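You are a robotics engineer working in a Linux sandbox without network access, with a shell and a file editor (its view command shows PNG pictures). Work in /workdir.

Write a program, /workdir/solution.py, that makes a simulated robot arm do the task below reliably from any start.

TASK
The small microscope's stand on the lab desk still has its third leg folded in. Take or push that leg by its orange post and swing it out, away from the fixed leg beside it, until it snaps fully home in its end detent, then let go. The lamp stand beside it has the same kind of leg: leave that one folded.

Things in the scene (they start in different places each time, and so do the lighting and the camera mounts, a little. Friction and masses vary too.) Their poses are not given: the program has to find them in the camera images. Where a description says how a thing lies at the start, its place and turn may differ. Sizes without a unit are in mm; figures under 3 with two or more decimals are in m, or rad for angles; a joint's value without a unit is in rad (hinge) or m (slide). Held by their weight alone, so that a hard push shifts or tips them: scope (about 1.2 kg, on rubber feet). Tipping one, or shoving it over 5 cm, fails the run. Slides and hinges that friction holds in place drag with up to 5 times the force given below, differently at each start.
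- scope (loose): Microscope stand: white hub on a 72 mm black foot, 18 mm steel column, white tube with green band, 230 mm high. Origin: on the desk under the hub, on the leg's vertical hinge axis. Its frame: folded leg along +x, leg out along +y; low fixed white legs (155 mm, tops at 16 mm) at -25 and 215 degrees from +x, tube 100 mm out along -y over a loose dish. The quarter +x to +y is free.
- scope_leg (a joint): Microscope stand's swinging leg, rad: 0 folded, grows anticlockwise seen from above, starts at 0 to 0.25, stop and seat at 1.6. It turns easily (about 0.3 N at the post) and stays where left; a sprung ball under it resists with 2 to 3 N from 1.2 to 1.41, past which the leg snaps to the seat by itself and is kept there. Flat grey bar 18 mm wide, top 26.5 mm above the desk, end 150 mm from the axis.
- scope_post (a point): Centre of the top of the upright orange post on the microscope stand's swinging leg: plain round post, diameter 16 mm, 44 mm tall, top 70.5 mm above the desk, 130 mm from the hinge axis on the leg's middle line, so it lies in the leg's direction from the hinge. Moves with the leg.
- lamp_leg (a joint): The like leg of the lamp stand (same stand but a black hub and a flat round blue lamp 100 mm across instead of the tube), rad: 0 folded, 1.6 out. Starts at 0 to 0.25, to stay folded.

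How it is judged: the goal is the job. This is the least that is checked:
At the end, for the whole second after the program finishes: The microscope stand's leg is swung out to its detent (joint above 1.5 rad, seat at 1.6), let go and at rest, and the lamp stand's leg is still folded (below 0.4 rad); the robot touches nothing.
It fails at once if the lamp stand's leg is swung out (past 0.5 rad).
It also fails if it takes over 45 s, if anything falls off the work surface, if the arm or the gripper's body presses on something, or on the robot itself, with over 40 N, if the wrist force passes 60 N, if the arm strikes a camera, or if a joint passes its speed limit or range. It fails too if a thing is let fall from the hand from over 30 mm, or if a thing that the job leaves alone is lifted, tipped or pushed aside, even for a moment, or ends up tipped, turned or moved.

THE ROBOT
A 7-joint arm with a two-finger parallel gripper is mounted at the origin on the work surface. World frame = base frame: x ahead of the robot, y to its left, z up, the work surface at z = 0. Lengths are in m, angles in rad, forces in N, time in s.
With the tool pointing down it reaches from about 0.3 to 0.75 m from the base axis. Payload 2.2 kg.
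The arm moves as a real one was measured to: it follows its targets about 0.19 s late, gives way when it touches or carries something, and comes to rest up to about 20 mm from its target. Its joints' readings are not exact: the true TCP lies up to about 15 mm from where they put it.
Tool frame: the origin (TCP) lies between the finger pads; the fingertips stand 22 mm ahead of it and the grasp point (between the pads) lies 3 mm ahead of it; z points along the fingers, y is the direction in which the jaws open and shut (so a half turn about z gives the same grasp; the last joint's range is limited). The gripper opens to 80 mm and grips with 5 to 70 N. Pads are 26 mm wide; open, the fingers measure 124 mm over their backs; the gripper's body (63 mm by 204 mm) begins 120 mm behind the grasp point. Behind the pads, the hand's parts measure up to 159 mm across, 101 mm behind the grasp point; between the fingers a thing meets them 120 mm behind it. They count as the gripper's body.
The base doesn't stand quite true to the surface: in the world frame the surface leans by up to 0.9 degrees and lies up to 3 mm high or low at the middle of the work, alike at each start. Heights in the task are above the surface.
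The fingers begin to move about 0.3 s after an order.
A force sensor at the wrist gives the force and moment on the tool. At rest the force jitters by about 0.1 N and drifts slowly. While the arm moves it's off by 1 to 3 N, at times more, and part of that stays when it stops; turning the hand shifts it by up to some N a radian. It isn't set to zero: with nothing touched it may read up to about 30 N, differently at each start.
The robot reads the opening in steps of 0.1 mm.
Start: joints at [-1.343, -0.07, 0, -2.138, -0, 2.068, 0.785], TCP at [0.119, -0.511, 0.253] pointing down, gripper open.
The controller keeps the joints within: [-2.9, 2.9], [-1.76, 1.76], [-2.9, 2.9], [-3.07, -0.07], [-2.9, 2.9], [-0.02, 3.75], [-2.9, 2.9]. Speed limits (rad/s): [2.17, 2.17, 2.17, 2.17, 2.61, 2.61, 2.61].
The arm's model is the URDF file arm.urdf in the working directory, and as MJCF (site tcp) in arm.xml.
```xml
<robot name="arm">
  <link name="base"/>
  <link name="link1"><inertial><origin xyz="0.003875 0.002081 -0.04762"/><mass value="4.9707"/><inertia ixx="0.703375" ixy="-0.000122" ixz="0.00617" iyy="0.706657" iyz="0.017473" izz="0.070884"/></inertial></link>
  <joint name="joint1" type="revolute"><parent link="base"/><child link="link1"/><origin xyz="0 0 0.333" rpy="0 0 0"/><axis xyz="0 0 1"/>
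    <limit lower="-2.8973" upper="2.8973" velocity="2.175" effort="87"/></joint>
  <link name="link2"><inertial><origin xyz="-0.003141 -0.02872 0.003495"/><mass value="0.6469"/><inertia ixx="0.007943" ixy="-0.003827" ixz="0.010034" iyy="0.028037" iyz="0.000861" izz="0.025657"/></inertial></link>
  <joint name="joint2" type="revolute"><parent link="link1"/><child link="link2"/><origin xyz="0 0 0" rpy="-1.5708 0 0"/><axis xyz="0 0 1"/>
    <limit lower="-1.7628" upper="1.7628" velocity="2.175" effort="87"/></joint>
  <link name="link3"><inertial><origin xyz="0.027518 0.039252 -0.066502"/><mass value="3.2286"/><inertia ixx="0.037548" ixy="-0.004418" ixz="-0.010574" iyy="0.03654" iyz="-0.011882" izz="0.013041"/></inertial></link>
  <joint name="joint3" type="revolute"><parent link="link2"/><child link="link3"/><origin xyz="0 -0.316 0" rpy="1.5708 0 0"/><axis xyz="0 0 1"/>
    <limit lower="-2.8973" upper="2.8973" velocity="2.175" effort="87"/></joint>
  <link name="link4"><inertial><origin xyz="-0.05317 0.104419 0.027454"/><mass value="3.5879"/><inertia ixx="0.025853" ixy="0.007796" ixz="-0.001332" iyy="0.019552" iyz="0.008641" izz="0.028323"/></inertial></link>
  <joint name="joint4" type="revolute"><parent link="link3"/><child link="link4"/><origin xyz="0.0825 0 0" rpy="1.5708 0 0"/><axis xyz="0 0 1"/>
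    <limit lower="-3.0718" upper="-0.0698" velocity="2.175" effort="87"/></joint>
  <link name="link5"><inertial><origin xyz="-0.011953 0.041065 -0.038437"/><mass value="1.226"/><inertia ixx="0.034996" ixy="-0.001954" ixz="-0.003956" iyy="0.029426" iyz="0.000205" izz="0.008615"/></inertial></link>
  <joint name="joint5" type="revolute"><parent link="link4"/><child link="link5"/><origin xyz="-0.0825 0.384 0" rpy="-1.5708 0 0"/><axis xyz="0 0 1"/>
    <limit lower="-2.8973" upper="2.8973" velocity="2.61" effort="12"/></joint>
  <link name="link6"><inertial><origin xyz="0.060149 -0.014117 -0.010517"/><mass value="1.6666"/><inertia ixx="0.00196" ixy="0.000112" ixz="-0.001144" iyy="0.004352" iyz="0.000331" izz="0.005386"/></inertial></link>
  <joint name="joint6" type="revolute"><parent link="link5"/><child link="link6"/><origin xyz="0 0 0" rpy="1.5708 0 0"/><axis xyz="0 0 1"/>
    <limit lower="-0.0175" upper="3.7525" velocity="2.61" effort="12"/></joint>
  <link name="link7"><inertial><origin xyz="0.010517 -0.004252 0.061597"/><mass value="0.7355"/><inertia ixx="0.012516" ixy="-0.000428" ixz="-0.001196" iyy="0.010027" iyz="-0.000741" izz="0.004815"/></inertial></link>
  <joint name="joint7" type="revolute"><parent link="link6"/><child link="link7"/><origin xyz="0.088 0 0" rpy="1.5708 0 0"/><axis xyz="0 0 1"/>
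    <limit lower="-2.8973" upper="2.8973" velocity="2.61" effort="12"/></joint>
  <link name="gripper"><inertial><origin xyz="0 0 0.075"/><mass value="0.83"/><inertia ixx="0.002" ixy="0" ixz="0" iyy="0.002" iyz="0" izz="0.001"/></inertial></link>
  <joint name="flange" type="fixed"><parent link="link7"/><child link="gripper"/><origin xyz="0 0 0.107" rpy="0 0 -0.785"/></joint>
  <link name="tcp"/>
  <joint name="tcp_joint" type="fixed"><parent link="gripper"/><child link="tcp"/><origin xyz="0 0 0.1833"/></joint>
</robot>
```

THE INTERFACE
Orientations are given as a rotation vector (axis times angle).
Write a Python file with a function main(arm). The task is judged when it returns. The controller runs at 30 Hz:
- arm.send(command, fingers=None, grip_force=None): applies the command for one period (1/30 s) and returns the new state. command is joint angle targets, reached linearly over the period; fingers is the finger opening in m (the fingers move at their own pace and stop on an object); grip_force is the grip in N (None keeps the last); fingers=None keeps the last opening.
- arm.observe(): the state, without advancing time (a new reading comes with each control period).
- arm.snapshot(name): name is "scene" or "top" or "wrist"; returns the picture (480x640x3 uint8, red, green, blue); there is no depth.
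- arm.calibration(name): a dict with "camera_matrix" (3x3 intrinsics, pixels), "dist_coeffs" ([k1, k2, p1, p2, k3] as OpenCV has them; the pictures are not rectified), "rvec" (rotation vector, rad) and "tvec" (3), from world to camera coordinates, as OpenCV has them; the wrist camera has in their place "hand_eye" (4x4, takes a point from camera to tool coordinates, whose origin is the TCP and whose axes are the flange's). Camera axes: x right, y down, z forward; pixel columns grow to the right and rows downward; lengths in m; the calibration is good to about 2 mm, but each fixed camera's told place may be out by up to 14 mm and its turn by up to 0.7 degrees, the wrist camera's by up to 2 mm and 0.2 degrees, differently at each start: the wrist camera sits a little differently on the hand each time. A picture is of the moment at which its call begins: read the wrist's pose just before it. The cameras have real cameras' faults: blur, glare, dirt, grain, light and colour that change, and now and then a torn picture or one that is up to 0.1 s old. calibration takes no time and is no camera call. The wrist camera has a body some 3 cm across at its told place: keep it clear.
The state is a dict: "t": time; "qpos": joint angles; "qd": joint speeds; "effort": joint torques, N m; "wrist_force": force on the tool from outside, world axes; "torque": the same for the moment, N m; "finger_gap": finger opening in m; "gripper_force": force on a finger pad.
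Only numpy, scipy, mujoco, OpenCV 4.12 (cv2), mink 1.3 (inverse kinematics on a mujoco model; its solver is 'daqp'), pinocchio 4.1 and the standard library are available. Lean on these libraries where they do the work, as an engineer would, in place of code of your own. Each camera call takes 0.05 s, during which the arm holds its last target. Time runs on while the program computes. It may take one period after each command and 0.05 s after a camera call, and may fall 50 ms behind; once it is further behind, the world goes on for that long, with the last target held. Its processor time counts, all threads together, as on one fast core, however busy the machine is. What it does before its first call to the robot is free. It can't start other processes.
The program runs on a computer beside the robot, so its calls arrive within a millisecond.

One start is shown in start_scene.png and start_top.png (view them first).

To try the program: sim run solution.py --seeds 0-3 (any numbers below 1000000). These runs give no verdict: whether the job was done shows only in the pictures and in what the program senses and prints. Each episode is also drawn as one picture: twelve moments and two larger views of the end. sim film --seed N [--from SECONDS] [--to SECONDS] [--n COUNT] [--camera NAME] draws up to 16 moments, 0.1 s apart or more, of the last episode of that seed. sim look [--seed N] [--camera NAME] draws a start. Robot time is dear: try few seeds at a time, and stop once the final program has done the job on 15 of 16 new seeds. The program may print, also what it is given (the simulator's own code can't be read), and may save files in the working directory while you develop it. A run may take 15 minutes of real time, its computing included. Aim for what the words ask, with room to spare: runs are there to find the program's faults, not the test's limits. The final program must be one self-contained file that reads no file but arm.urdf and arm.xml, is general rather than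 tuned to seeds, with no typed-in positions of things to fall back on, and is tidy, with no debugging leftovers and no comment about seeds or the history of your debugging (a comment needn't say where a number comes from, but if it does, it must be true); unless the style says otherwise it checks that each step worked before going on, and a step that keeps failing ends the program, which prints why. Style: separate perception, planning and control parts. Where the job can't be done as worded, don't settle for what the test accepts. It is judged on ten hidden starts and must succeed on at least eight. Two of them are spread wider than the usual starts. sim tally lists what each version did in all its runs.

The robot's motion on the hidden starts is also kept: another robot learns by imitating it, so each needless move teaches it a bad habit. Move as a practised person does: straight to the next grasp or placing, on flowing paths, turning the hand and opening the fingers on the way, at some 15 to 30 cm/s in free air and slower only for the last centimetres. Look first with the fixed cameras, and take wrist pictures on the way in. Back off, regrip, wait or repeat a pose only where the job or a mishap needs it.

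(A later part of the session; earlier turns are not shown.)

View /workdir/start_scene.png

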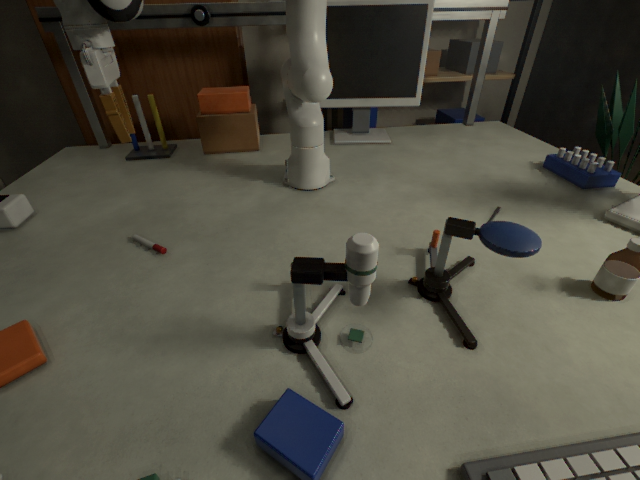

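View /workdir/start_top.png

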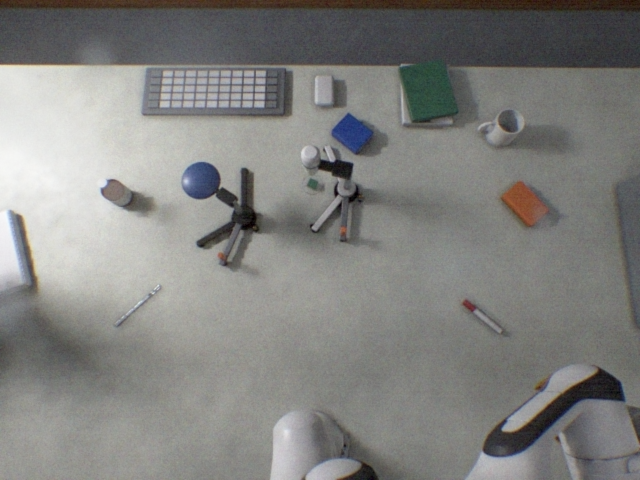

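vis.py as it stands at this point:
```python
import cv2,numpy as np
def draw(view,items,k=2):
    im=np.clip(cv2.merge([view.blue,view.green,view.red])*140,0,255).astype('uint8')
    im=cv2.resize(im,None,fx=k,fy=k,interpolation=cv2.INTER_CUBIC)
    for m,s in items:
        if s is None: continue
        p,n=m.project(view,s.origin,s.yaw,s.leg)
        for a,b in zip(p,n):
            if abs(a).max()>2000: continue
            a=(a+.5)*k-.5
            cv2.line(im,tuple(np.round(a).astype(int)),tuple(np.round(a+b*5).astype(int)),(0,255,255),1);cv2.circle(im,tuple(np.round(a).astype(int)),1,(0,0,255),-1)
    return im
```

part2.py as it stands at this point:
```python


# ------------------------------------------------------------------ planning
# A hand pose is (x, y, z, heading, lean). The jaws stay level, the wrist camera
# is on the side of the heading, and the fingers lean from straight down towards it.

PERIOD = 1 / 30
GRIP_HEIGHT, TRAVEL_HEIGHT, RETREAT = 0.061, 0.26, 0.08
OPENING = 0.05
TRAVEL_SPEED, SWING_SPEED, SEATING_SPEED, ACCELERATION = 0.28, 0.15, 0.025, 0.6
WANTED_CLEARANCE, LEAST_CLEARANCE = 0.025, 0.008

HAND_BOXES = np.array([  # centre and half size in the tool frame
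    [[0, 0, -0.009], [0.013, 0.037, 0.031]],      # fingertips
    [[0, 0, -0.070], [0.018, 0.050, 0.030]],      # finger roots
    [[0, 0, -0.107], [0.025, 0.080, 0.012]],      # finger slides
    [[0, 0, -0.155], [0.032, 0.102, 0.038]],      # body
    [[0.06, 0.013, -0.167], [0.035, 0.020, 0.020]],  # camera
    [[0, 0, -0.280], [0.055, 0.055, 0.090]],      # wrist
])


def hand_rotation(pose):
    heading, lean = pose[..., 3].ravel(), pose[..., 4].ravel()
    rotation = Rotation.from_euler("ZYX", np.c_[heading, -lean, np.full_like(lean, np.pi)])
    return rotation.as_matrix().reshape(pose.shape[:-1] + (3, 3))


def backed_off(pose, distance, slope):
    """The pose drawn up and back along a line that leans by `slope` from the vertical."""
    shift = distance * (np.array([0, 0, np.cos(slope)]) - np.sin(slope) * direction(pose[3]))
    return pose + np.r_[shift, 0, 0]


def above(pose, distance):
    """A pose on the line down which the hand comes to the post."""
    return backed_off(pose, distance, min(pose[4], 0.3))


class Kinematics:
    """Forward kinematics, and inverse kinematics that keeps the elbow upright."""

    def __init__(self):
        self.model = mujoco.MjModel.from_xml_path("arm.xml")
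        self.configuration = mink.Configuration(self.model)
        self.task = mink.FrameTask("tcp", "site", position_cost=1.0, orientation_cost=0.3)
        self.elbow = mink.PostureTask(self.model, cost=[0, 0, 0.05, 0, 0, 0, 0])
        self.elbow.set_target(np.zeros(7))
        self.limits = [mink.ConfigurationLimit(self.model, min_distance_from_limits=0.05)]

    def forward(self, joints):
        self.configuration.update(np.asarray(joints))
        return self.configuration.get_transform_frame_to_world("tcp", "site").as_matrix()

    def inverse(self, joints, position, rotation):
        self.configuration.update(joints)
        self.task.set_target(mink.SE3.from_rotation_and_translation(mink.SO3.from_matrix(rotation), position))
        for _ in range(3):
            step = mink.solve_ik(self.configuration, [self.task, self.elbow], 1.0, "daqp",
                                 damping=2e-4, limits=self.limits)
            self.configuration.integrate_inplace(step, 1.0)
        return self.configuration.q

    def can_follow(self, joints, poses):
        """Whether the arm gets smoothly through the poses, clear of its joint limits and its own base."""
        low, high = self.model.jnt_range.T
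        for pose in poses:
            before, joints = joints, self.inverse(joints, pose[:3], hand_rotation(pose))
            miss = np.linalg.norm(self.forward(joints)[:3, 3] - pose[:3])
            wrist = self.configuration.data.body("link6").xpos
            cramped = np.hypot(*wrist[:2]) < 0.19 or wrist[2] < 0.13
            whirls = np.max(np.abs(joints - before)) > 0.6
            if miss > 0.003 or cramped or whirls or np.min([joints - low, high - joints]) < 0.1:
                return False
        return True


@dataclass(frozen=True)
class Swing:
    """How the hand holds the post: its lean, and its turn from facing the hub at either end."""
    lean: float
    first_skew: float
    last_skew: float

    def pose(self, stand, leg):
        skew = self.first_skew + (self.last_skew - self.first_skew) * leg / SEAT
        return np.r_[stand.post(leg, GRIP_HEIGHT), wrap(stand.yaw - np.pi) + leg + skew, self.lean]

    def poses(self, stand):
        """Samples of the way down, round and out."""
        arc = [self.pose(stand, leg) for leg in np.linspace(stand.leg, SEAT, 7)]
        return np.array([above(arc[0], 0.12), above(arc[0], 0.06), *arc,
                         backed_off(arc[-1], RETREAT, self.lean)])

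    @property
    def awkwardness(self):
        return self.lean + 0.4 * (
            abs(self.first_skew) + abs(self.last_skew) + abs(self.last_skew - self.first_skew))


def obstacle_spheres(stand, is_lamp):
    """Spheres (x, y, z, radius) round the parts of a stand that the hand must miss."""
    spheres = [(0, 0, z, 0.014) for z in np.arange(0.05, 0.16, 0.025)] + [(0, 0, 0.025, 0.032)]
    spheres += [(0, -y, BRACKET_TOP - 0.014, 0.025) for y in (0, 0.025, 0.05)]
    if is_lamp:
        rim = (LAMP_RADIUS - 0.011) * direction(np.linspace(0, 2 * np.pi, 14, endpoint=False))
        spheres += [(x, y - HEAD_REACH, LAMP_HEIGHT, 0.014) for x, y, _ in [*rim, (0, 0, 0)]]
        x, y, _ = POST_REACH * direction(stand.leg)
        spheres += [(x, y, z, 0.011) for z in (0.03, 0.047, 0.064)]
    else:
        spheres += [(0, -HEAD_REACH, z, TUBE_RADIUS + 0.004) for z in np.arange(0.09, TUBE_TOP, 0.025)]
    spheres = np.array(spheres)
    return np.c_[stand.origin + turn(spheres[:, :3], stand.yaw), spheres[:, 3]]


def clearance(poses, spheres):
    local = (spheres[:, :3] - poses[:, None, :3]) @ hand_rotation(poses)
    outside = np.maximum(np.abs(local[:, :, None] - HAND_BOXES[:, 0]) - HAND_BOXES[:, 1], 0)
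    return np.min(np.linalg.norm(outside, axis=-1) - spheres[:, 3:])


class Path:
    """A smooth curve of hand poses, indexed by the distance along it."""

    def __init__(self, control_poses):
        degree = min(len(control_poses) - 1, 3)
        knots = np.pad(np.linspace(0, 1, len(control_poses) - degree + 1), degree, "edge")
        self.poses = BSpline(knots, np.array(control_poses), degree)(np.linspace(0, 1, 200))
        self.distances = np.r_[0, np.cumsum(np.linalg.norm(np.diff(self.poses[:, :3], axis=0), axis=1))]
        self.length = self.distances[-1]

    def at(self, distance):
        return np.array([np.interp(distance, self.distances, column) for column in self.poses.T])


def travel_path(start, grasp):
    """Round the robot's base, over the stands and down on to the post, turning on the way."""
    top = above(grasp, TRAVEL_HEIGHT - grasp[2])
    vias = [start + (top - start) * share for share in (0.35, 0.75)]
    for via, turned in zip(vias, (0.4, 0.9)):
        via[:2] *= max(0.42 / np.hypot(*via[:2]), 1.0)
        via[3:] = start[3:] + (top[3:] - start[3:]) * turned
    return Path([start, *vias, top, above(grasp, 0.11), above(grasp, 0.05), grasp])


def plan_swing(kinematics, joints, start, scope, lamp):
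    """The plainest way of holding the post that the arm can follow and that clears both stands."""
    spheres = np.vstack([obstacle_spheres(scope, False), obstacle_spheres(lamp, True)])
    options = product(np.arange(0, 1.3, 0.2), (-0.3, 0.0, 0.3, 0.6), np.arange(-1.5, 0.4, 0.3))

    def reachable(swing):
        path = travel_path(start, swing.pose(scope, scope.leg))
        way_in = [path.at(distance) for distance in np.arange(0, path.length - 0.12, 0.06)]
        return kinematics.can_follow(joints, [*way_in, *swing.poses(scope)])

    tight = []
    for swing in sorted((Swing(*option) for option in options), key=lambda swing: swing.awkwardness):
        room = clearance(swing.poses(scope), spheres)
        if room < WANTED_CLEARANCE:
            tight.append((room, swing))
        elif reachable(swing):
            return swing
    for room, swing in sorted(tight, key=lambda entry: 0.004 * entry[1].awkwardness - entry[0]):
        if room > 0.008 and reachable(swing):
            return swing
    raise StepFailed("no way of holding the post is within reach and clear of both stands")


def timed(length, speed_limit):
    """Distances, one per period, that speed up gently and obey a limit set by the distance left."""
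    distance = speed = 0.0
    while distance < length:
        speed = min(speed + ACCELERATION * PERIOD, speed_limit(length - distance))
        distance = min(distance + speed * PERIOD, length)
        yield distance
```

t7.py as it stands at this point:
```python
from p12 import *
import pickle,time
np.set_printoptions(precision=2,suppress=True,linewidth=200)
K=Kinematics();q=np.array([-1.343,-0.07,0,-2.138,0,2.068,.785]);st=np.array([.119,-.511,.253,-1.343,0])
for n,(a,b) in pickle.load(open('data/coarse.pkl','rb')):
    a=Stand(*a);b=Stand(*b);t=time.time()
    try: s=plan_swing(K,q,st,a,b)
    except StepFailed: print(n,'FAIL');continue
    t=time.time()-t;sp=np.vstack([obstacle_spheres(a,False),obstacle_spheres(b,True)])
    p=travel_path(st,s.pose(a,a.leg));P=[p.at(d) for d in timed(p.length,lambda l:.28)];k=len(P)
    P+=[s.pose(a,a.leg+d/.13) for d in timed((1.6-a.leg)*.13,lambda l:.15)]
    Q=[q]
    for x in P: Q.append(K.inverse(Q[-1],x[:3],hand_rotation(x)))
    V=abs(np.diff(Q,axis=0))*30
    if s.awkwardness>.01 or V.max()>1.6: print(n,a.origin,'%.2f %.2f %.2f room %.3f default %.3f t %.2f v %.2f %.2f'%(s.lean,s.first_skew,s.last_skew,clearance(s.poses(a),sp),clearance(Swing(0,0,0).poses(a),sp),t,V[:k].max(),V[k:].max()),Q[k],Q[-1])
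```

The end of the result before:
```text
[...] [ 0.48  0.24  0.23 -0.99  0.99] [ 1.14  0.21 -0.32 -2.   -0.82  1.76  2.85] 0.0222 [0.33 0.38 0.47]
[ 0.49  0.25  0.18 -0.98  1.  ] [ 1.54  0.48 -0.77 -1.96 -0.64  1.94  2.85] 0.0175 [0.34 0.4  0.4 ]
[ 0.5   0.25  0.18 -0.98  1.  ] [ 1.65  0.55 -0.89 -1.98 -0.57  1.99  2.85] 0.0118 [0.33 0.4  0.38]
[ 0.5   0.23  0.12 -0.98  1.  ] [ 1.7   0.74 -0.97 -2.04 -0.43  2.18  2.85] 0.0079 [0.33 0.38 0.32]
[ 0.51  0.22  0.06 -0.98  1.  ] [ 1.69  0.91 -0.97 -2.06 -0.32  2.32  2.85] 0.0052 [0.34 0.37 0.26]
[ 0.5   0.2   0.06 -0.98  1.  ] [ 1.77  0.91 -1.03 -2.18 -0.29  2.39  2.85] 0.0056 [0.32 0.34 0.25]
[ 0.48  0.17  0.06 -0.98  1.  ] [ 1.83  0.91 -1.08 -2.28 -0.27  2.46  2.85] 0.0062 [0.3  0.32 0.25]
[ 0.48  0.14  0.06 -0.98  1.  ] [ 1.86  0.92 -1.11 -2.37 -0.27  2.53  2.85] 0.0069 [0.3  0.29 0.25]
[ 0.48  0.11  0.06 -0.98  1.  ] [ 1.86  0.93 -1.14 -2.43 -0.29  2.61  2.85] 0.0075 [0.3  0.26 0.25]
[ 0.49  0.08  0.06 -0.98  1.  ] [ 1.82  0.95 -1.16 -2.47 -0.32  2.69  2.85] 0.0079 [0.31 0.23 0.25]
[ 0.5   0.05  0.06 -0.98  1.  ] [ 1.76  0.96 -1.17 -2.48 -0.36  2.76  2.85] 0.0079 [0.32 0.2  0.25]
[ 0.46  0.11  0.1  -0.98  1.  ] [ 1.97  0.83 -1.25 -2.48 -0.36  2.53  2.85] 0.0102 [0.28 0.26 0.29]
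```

```bash
cd /workdir; python3 - <<'E'
s=open('part2.py').read()
s=s.replace('"""Forward kinematics, and inverse kinematics that keeps the elbow upright."""','"""Forward and inverse kinematics; the elbow stays upright unless it is set free."""')
s=s.replace("def inverse(self, joints, position, rotation):\n","def inverse(self, joints, position, rotation, free_elbow):\n        tasks = [self.task] if free_elbow else [self.task, self.elbow]\n")
s=s.replace("""[self.task, self.elbow], 1.0, "daqp",
                                 damping""","""tasks, 1.0, "daqp", damping""")
s=s.replace("joints, poses):","joints, poses, free_elbow):").replace("hand_rotation(pose))\n","hand_rotation(pose), free_elbow)\n")
s=s.replace("    last_skew: float\n","    last_skew: float\n    free_elbow: bool\n").replace("return self.lean + 0.4","return self.lean + 0.5 * self.free_elbow + 0.4")
s=s.replace("np.arange(-1.5, 0.4, 0.3))","np.arange(-1.8, 0.4, 0.3), (False, True))").replace("*swing.poses(scope)])","*swing.poses(scope)], swing.free_elbow)")
s=s.replace("room > 0.008","room > LEAST_CLEARANCE").replace("0.061, 0.26,","0.061, 0.28,")
s=s.replace("""        via[:2] *= max(0.42 / np.hypot(*via[:2]), 1.0)
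        via[3:] = start[3:] + (top[3:] - start[3:]) * turned
""","""        via[3:] = start[3:] + (top[3:] - start[3:]) * turned
        via[:2] *= max((0.40 + 0.15 * via[4]) / np.hypot(*via[:2]), 1.0)
""")
open('part2.py','w').write(s)
E
cat part1.py part2.py > p12.py; sed -i 's/Swing(0,0,0)/Swing(0,0,0,0)/; s/hand_rotation(x))/hand_rotation(x),s.free_elbow)/' t7.py; python3 t7.py
cat > part3.py <<'E'


# ------------------------------------------------------------------- control

LAG_PERIODS = 6
TRIM_RATE, TRIM_LIMIT = 2.5, 0.03       # 1/s, m
YIELD_RATE, FORCE_NOISE = 0.003, 1.0    # m/s per N, N
JOINT_SPEED = 1.7
GRIP_FORCE, BUMP_FORCE, JAM_FORCE = 8.0, 8.0, 18.0
LOOK_DISTANCES = (0.20, 0.125, 0.075)
ATTEMPTS = 3


class Hand:
    """Streams hand poses to the arm and trims out the arm's tracking error."""

    def __init__(self, arm, kinematics):
        self.arm, self.kinematics = arm, kinematics
        self.state = arm.observe()
        self.joints = np.array(self.state["qpos"])
        tool = self.tool_pose()
        self.pose = np.r_[tool[:3, 3], np.arctan2(tool[1, 0], tool[0, 0]), 0.0]
        self.recent = deque([self.pose], maxlen=LAG_PERIODS + 1)
        self.trim = np.zeros(3)
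        self.free_elbow = False
        self.opening = None
        self.zero_force()

    def tool_pose(self):
        return self.kinematics.forward(self.arm.observe()["qpos"])

    @property
    def position(self):
        return self.kinematics.forward(self.state["qpos"])[:3, 3]

    @property
    def force(self):
        return self.state["wrist_force"] - self.force_offset

    def zero_force(self):
        self.force_offset = np.array(self.state["wrist_force"])

    def step(self, pose, guided=None):
        """Aim at a pose for one period.

        `guided` projects on to the directions in which a held thing guides the
        hand: there it gives way to force instead of correcting its position.
        """
        drift = TRIM_RATE * (self.recent[0][:3] - self.position)
        if guided is not None:
            push = guided @ self.force
            push *= 1 - FORCE_NOISE / max(np.linalg.norm(push), FORCE_NOISE)
            drift += YIELD_RATE * push - guided @ drift
        self.trim = np.clip(self.trim + drift * PERIOD, -TRIM_LIMIT, TRIM_LIMIT)
        target = self.kinematics.inverse(self.joints, pose[:3] + self.trim, hand_rotation(pose), self.free_elbow)
        periods = int(np.max(np.abs(target - self.joints)) / (JOINT_SPEED * PERIOD)) + 1
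        for joints in np.linspace(self.joints, target, periods + 1)[1:]:
            self.state = self.arm.send(joints, fingers=self.opening, grip_force=GRIP_FORCE)
        self.joints, self.pose = target, pose
        self.recent.append(pose)

    def hold_until(self, condition, timeout, guided=None):
        for _ in range(round(timeout / PERIOD)):
            if condition():
                break
            self.step(self.pose, guided)
        return condition()


class Job:
    """The steps of the task, each of which checks its own result."""

    def __init__(self, arm):
        self.kinematics = Kinematics()
        self.arm = arm
        self.top, self.wrist = Camera(arm.calibration("top")), Camera(arm.calibration("wrist"))
        self.hand = Hand(arm, self.kinematics)
        self.scope, lamp = self.survey()
        self.swing = plan_swing(self.kinematics, self.hand.joints, self.hand.pose, self.scope, lamp)
        self.hand.free_elbow = self.swing.free_elbow

    def survey(self):
        for _ in range(2 * ATTEMPTS):
            scope, lamp = find_stands(self.top.view(self.arm.snapshot("top")))
            if scope is not None and lamp is not None:
                return scope, lamp
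        raise StepFailed(f"the {'microscope' if scope is None else 'lamp'} stand is not in the top picture")

    def look(self):
        """The microscope stand as one wrist picture shows it, or None."""
        tool = self.hand.tool_pose()
        return locate_scope(self.wrist.view(self.arm.snapshot("wrist"), tool), self.scope)

    def update_scope(self):
        for _ in range(ATTEMPTS):
            scope = self.look()
            if scope is not None:
                self.scope = scope
                return
        raise StepFailed("the wrist camera cannot make out the microscope stand")

    def grasp_pose(self):
        return self.swing.pose(self.scope, self.scope.leg)

    def reach(self, path):
        """Follow a path to the post, bending it to where the wrist pictures put the post."""
        hand = self.hand
        hand.opening = OPENING
        looks = [distance for distance in LOOK_DISTANCES if distance < path.length]
        sightings = []
        wanted, correction = np.zeros(5), np.zeros(5)
        for distance in timed(path.length, lambda left: min(TRAVEL_SPEED, 0.045 + 1.0 * left)):
            left = path.length - distance
            if looks and left < looks[0]:
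                looks.pop(0)
                scope = self.look()
                if scope is not None:
                    sightings.append(scope)
                    self.scope = scope
            wanted += 0.3 * (self.grasp_pose() - path.poses[-1] - wanted)
            correction += 0.3 * (wanted - correction)
            hand.step(path.at(distance) + correction)
            if left > 0.05:
                hand.zero_force()
            elif np.linalg.norm(hand.force) > BUMP_FORCE:
                raise StepFailed("the fingers bumped into something on the way down")

    def grip(self):
        hand = self.hand
        hand.opening = 0.0
        hand.hold_until(lambda: hand.state["finger_gap"] < 0.032, 1.5)
        hand.zero_force()
        hand.hold_until(lambda: hand.state["finger_gap"] < 0.018 and hand.state["gripper_force"] > GRIP_FORCE / 2, 1.0, np.eye(3))
        if abs(hand.state["finger_gap"] - 2 * POST_RADIUS) > 0.004:
            raise StepFailed("the fingers did not close on the post")

    def lead(self, leg):
        """Lead the held leg towards an angle for one period; gives the force that resists."""
        hand = self.hand
        forward = direction(self.scope.yaw + self.scope.leg_towards(hand.position) + np.pi / 2)
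        hand.step(self.swing.pose(self.scope, leg), np.eye(3) - np.outer(forward, forward))
        self.scope = replace(self.scope, leg=self.scope.leg_towards(hand.position))
        if hand.state["finger_gap"] < POST_RADIUS:
            raise StepFailed("the post slipped out of the fingers")
        if np.linalg.norm(hand.force) > JAM_FORCE:
            raise StepFailed("the leg is jammed")
        return -hand.force @ forward

    def swing_out(self):
        first = self.scope.leg
        for distance in timed((SEAT - first) * POST_REACH, lambda left: min(SWING_SPEED, SEATING_SPEED + 1.8 * left)):
            self.lead(first + distance / POST_REACH)
        for leg in np.arange(SEAT, SEAT + 0.12, SEATING_SPEED * PERIOD / POST_REACH):
            if self.lead(leg) > 2.5 and self.scope.leg > HOME_MIN:
                break
        self.look()

    def let_go(self):
        hand = self.hand
        hand.opening = OPENING
        if not hand.hold_until(lambda: hand.state["finger_gap"] > 0.026, 2.0, np.eye(3)):
            raise StepFailed("the fingers did not open")
        start = hand.pose
        for distance in timed(RETREAT, lambda left: 0.02 + np.sqrt(2 * ACCELERATION * left)):
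            hand.step(backed_off(start, distance, start[4]))
        hand.hold_until(lambda: np.linalg.norm(hand.position - hand.pose[:3]) < 0.005, 0.3)

    def run(self):
        self.reach(travel_path(self.hand.pose, self.grasp_pose()))
        self.grip()
        self.swing_out()
        self.let_go()
        self.update_scope()


def main(arm):
    cv2.setNumThreads(1)
    try:
        Job(arm).run()
    except StepFailed as failure:
        print(f"Stopped: {failure}.")
E
cat > dbg.py <<'E'

import pickle as _p, hashlib as _h
np.set_printoptions(precision=4,suppress=True,linewidth=200)
_main=main; LOG={'steps':[],'looks':[],'ev':[]}
class _Arm:
    def __init__(s,a): s.a=a
    def __getattr__(s,n): return getattr(s.a,n)
    def snapshot(s,n):
        s.last=s.a.snapshot(n)
        if n!='wrist': LOG[n]=s.last
        return s.last
_st=Hand.step
def _step(s,pose,guided=None):
    _st(s,pose,guided);LOG['steps'].append(dict(s.state,pose=pose,ref=s.recent[0],p=s.position,f=s.force,trim=s.trim,leg=LOG['job'].scope.leg,head=LOG['job'].scope.heading))
Hand.step=_step
_lk=Job.look
def _look(s):
    T=s.hand.tool_pose();t=s.arm.observe()['t'];e=s.scope;r=_lk(s)
    LOG['looks'].append((t,T,s.arm.last,(e.origin,e.yaw,e.leg)))
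    print('%.2f look z%.3f'%(t,T[2,3]),r and '%s yaw %.3f leg %.3f post-tcp %s'%(r.origin,r.yaw,r.leg,r.post(r.leg,GRIP_HEIGHT)-T[:3,3]));return r
Job.look=_look
def _wrap(n):
    f=getattr(Job,n)
    def g(s,*a):
        LOG['job']=s;LOG['ev'].append((n,s.arm.observe()['t']))
        if n=='run': print('top',s.scope.origin,'%.3f %.3f'%(s.scope.yaw,s.scope.leg),np.array([s.swing.lean,s.swing.first_skew,s.swing.last_skew,s.swing.free_elbow]))
        return f(s,*a)
    setattr(Job,n,g)
for _n in('run','reach','grip','swing_out','let_go'): _wrap(_n)
def main(arm):
    try: _main(_Arm(arm))
    finally:
        LOG.pop('job',0);LOG['cal']={n:arm.calibration(n) for n in('top','wrist')}
        h=_h.md5(np.array(LOG['cal']['top']['tvec']).tobytes()).hexdigest()[:5]
        print(h,' '.join('%s %.2f'%e for e in LOG['ev']));_p.dump(LOG,open(f'data/r_{h}.pkl','wb'))
E
cat > mk.sh <<'E'
cat part1.py part2.py part3.py > solution.py; cat solution.py dbg.py > dev.py
E
cat > an.py <<'E'
import sys,pickle,numpy as np
from solution import *
from vis import draw
np.set_printoptions(precision=1,suppress=True,linewidth=200,sign=' ')
d=pickle.load(open(f'data/r_{sys.argv[1]}.pkl','rb'));t0=[t for n,t in d['ev'] if n=='grip'][0]-.8
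for s in d['steps'][::2]:
    if s['t']>t0:
        R=np.array([direction(s['head']),direction(s['head']+np.pi/2),[0,0,1]])
        print('%.2f leg %.3f gap %.1f g%.1f'%(s['t'],s['leg'],s['finger_gap']*1e3,s['gripper_force']),'err',R@(s['p']-s['ref'][:3])*1e3,'F',R@s['f'],'trim',R@s['trim']*1e3)
c=Camera(d['cal']['wrist']);I=[]
for t,T,im,e in d['looks'][:6]:
    v=c.view(im,T);I.append(draw(v,[(SCOPE_MODEL,locate_scope(v,Stand(*e)))],1))
I+=[0*I[0]]*(6-len(I));cv2.imwrite('m.png',np.vstack([np.hstack(I[:3]),np.hstack(I[3:])]))
E
sh mk.sh; sim run dev.py --seeds 1; python3 an.py 47d07
```

View /workdir/m.png

```text
121 [ 0.66  0.14 -0.  ] 1.20 -0.30 -1.50 room 0.031 default -0.014 t 0.17 v 0.80 0.89 [-1.24 -1.47  1.96 -1.99  0.21  2.32  2.56] [-1.39 -1.47  2.05 -2.56  0.21  3.38  2.41]
125 [0.61 0.13 0.  ] 0.60 -0.30 -1.20 room 0.037 default -0.014 t 0.25 v 0.76 0.95 [-1.39 -1.01  1.95 -2.06  0.46  2.28  2.33] [-1.54 -0.57  1.97 -2.71  0.31  3.23  1.62]
seed 1: ran (9.62 s, 0.28 s of it while the program computed)
  peaks (forces smoothed over 0.04 s; joint_speed as a share of its limit): {'wrist_N': 8.8, 'joint_speed': 0.58}
  printed:
    top [ 0.5657 -0.1443 -0.0001] 2.434 0.202 [0. 0. 0. 0.]
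    2.43 look z0.275 [ 0.5858 -0.1655  0.0058] yaw 2.456 leg 0.202 post-tcp [ 0.0741  0.0292 -0.2079]
    2.85 look z0.232 [ 0.5869 -0.1652  0.0049] yaw 2.446 leg 0.201 post-tcp [ 0.0208 -0.0028 -0.1659]
    3.23 look z0.172 [ 0.586  -0.164   0.0024] yaw 2.445 leg 0.203 post-tcp [-0.0001  0.0041 -0.1081]
    6.85 look z0.063 None
    8.27 look z0.150 [ 0.5931 -0.1813  0.01  ] yaw 2.411 leg 1.488 post-tcp [-0.0108 -0.0027 -0.0794]
    47d07 run 0.33 reach 0.33 grip 4.28 swing_out 4.98 let_go 6.90
seed 1 drawn, picture: /workdir/pics/film_7_1.png
1 run
3.52 leg 0.203 gap 50.0 g0.0 err [-5.9  1.5  4.7] F [ 0.9  0.6  0.3] trim [-9.  -1.7  9.5]
3.58 leg 0.203 gap 50.0 g0.0 err [-5.8  1.8  6.2] F [-0.4 -0.1 -0.7] trim [-8.  -2.   8.6]
3.65 leg 0.203 gap 50.0 g0.0 err [-5.3  2.1  6.8] F [-0.5 -0.3 -0.8] trim [-7.  -2.3  7.6]
3.72 leg 0.203 gap 50.0 g0.0 err [-4.4  2.2  6.5] F [-0.5 -0.3 -0.2] trim [-6.2 -2.6  6.4]
3.78 leg 0.203 gap 50.0 g0.0 err [-3.4  2.1  5.7] F [-0.5 -0.7 -0.2] trim [-5.5 -3.   5.4]
3.85 leg 0.203 gap 50.0 g0.0 err [-2.3  1.8  4.6] F [-0.5 -0.6 -0.7] trim [-5.  -3.3  4.5]
3.92 leg 0.203 gap 50.0 g0.0 err [-1.3  1.5  3.5] F [ 0.2 -0.3 -0.9] trim [-4.6 -3.6  3.7]
3.98 leg 0.203 gap 50.0 g0.0 err [-0.6  1.2  2.5] F [ 0.  -0.5 -0.6] trim [-4.4 -3.9  3.2]
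4.05 leg 0.203 gap 50.0 g0.0 err [-0.   0.9  1.7] F [-0.2 -0.7 -0.3] trim [-4.4 -4.1  2.8]
4.12 leg 0.203 gap 50.0 g0.0 err [ 0.3  0.6  1.2] F [-0.6 -0.4 -0.1] trim [-4.4 -4.2  2.5]
4.18 leg 0.203 gap 50.0 g0.0 err [ 0.5  0.4  0.8] F [-0.4 -0.2 -0.3] trim [-4.4 -4.3  2.4]
4.25 leg 0.203 gap 50.0 g0.0 err [ 0.5  0.2  0.5] F [-0.5 -0.1 -0.5] trim [-4.5 -4.3  2.3]
4.32 leg 0.203 gap 50.0 g0.0 err [ 0.4  0.1  0.4] F [-0.7 -0.4 -0.3] trim [-4.6 -4.4  2.2]
4.38 leg 0.203 gap 50.0 g0.0 err [ 0.3  0.1  0.5] F [-0.4 -0.6 -0.2] trim [-4.7 -4.4  2.1]
4.45 leg 0.203 gap 50.0 g0.0 err [ 0.3  0.1  1.1] F [-0.4 -0.2 -0.4] trim [-4.7 -4.4  2. ]
4.52 leg 0.203 gap 50.0 g0.0 err [ 0.4  0.1  0. ] F [-0.6 -0.5 -0.5] trim [-4.8 -4.4  1.8]
4.58 leg 0.203 gap 50.0 g0.0 err [ 0.4  0.1 -0.7] F [-0.5 -0.4 -0.3] trim [-4.8 -4.4  1.9]
4.65 leg 0.203 gap 46.6 g0.0 err [ 0.3  0.1 -0.8] F [-0.5 -0.2 -0.1] trim [-4.9 -4.5  2. ]
4.72 leg 0.203 gap 40.7 g0.0 err [ 0.2  0.  -0.8] F [-0.4 -0.4 -0.2] trim [-5.  -4.5  2.1]
4.78 leg 0.203 gap 34.3 g0.0 err [ 0.2  0.  -0.8] F [-0.4 -0.5 -0.3] trim [-5.  -4.5  2.3]
4.85 leg 0.203 gap 27.7 g0.0 err [ 0.2  0.  -0.8] F [-0.   0.1  0.1] trim [-5.  -4.5  2.3]
4.92 leg 0.203 gap 21.0 g0.0 err [ 0.2  0.  -0.8] F [-0.1  0.1 -0. ] trim [-5.  -4.5  2.3]
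4.98 leg 0.203 gap 14.4 g6.2 err [ 0.2 -0.  -0.8] F [ 0.1 -0.5  0.1] trim [-5.  -4.5  2.3]
5.05 leg 0.202 gap 14.1 g8.0 err [ 0.2 -0.1 -0.8] F [-0.   0.7  0.1] trim [-5.  -4.5  2.3]
5.12 leg 0.202 gap 14.1 g8.0 err [ 0.2 -0.1 -0.8] F [-0.1  0.7  0.2] trim [-5.  -4.4  2.3]
5.18 leg 0.202 gap 14.1 g8.0 err [ 0.2 -0.1 -0.8] F [ 0.1  0.3  0.3] trim [-5.  -4.4  2.3]
5.25 leg 0.203 gap 14.1 g8.0 err [ 0.1 -1.8 -0.8] F [ 0.9 -1.5 -0.2] trim [-5.  -4.3  2.3]
5.32 leg 0.210 gap 14.0 g8.0 err [ 0.1 -4.6 -1. ] F [ 3.1 -1.6  3.5] trim [-5.  -3.9  2.4]
5.38 leg 0.235 gap 14.0 g8.0 err [ 0.2 -7.1 -1.4] F [ 5.5 -1.7  6.4] trim [-4.4 -2.9  3.1]
5.45 leg 0.283 gap 14.0 g8.0 err [ 0.4 -9.  -1.5] F [ 5.9 -2.4  6. ] trim [-3.5 -1.4  4.2]
5.52 leg 0.353 gap 14.0 g8.0 err [ 0.8 -8.7 -1.4] F [ 5.3 -2.4  5. ] trim [-2.6  0.3  5.2]
5.58 leg 0.440 gap 14.0 g8.0 err [ 1.2 -6.8 -1.3] F [ 2.3 -2.9  2. ] trim [-1.8  1.9  6. ]
5.65 leg 0.534 gap 14.1 g8.0 err [ 1.8 -4.3 -0.8] F [-2.5 -2.6 -4.2] trim [-1.4  3.1  6.1]
5.72 leg 0.629 gap 14.1 g8.0 err [ 2.8 -2.4 -0.2] F [-0.9 -2.4 -4.6] trim [-1.5  3.9  5.4]
5.78 leg 0.716 gap 14.2 g8.0 err [ 4.5 -1.6  0.2] F [-0.8 -2.8 -4.2] trim [-1.3  4.4  4.7]
5.85 leg 0.795 gap 14.2 g8.0 err [ 6.1 -1.7  0. ] F [-0.1 -2.7 -3.9] trim [-1.   4.7  4.1]
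5.92 leg 0.868 gap 14.2 g8.0 err [ 7.1 -2.3 -0.5] F [ 1.  -3.4 -3.9] trim [-0.7  5.2  3.5]
5.98 leg 0.939 gap 14.2 g8.0 err [ 7.8 -3.1 -1.1] F [ 4.  -3.3  0.4] trim [-0.1  5.6  3. ]
6.05 leg 1.010 gap 14.2 g8.0 err [ 8.7 -3.8 -0.9] F [ 2.  -2.8 -0.6] trim [ 0.7  6.2  3.1]
6.12 leg 1.080 gap 14.2 g8.0 err [ 9.5 -4.6 -0.9] F [ 1.8 -4.1 -0.8] trim [ 1.3  6.9  3. ]
6.18 leg 1.144 gap 14.2 g8.0 err [10.2 -4.9 -1. ] F [ 2.4 -4.   0. ] trim [ 2.   7.6  2.9]
6.25 leg 1.204 gap 14.2 g8.0 err [10.7 -5.  -0.9] F [ 2.3 -4.5 -0. ] trim [ 2.7  8.4  3. ]
6.32 leg 1.259 gap 14.2 g8.0 err [11.2 -4.8 -0.9] F [ 3.  -4.4 -0.4] trim [ 3.4  9.1  3. ]
6.38 leg 1.309 gap 14.2 g8.0 err [11.6 -4.5 -0.9] F [ 2.6 -5.7  0.5] trim [ 4.3  9.7  2.9]
6.45 leg 1.351 gap 14.2 g8.0 err [11.3 -4.5 -0.8] F [ 0.9 -5.1 -0.2] trim [  4.8  10.3   2.9]
6.52 leg 1.390 gap 14.2 g8.0 err [10.4 -4.4 -0.8] F [ 1.3 -5.4  0.4] trim [  5.2  10.9   2.9]
6.58 leg 1.424 gap 14.2 g8.0 err [ 9.6 -4.1 -0.8] F [ 1.1 -5.9  0.9] trim [  5.7  11.5   3. ]
6.65 leg 1.456 gap 14.2 g8.0 err [ 9.  -3.6 -0.8] F [ 0.8 -5.5  0.5] trim [  6.1  12.    3. ]
6.72 leg 1.487 gap 14.2 g8.0 err [ 8.6 -2.9 -0.7] F [ 1.2 -5.6  0.9] trim [  6.4  12.3   3. ]
6.78 leg 1.515 gap 14.2 g8.0 err [ 8.3 -2.2 -0.7] F [ 0.3 -6.3  0.4] trim [  6.8  12.6   3. ]
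6.85 leg 1.540 gap 14.2 g8.0 err [ 8.1 -1.5 -0.7] F [-0.2 -6.   0.5] trim [  7.1  12.8   3. ]
6.97 leg 1.552 gap 14.2 g8.0 err [ 7.9  0.9 -0.7] F [ 0.  -6.2  1.7] trim [  7.3  11.7   3.1]
7.03 leg 1.552 gap 14.2 g8.0 err [ 7.9  0.5 -0.7] F [ 0.1 -5.8  1.5] trim [  7.3  10.7   3.4]
7.10 leg 1.552 gap 14.2 g8.0 err [ 7.9  0.5 -0.7] F [ 0.3 -6.   1.3] trim [ 7.3  9.7  3.7]
7.17 leg 1.552 gap 14.2 g8.0 err [ 7.9  0.5 -0.7] F [ 0.3 -6.1  1.2] trim [ 7.4  8.7  3.9]
7.23 leg 1.552 gap 15.5 g1.6 err [ 7.9  0.5 -0.7] F [-1.5 -4.7  0.1] trim [ 7.4  7.6  4.1]
7.30 leg 1.552 gap 20.4 g0.0 err [ 7.8  0.6 -0.7] F [-0.2 -3.7 -0. ] trim [ 7.2  7.   4.1]
7.37 leg 1.552 gap 26.7 g0.0 err [ 7.8  0.6 -0.6] F [-0.5 -3.9  0.4] trim [ 7.2  6.4  4.1]
7.43 leg 1.552 gap 33.3 g0.0 err [ 7.8  0.6 -0.6] F [-0.8 -3.8  0.4] trim [ 5.9  6.3  4.2]
7.50 leg 1.552 gap 39.9 g0.0 err [ 7.8  0.6 -0.6] F [-0.6 -4.   0.4] trim [ 4.6  6.2  4.3]
7.57 leg 1.552 gap 46.5 g0.0 err [ 7.7  1.  -0.4] F [-0.3 -4.2 -0.1] trim [ 3.3  6.1  4.4]
7.63 leg 1.552 gap 49.1 g0.0 err [ 7.4  2.1 -1.4] F [-0.4 -4.  -0.3] trim [ 2.   5.9  4.5]
7.70 leg 1.552 gap 49.8 g0.0 err [ 6.7  3.4 -3.5] F [-0.3 -3.7 -0.5] trim [ 0.8  5.5  4.8]
7.77 leg 1.552 gap 49.9 g0.0 err [ 5.8  4.5 -5.7] F [-0.2 -3.5 -0.5] trim [-0.3  4.8  5.5]
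7.83 leg 1.552 gap 50.0 g0.0 err [ 4.5  5.5 -7.2] F [-0.5 -4.4 -0.5] trim [-1.2  4.1  6.6]
7.90 leg 1.552 gap 50.0 g0.0 err [ 3.1  6.4 -7.8] F [-0.4 -3.8 -0.5] trim [-1.9  3.1  7.8]
7.97 leg 1.552 gap 50.0 g0.0 err [ 1.7  7.1 -8.3] F [-1.3 -3.5  0.2] trim [-2.4  2.   9.1]
8.03 leg 1.552 gap 50.0 g0.0 err [ 0.5  7.2 -6.4] F [-0.9 -4.3  0.8] trim [-2.6  0.8 10.4]
8.10 leg 1.552 gap 50.0 g0.0 err [-0.3  6.6 -3.2] F [-0.6 -4.   1.9] trim [-2.7 -0.4 11.4]
8.17 leg 1.552 gap 50.0 g0.0 err [-0.8  5.5  0. ] F [-0.6 -3.7  1.4] trim [-2.6 -1.4 11.8]
8.23 leg 1.552 gap 50.0 g0.0 err [-1.1  4.6  5.5] F [-0.8 -4.3  1. ] trim [-2.4 -2.3 11.5]
```

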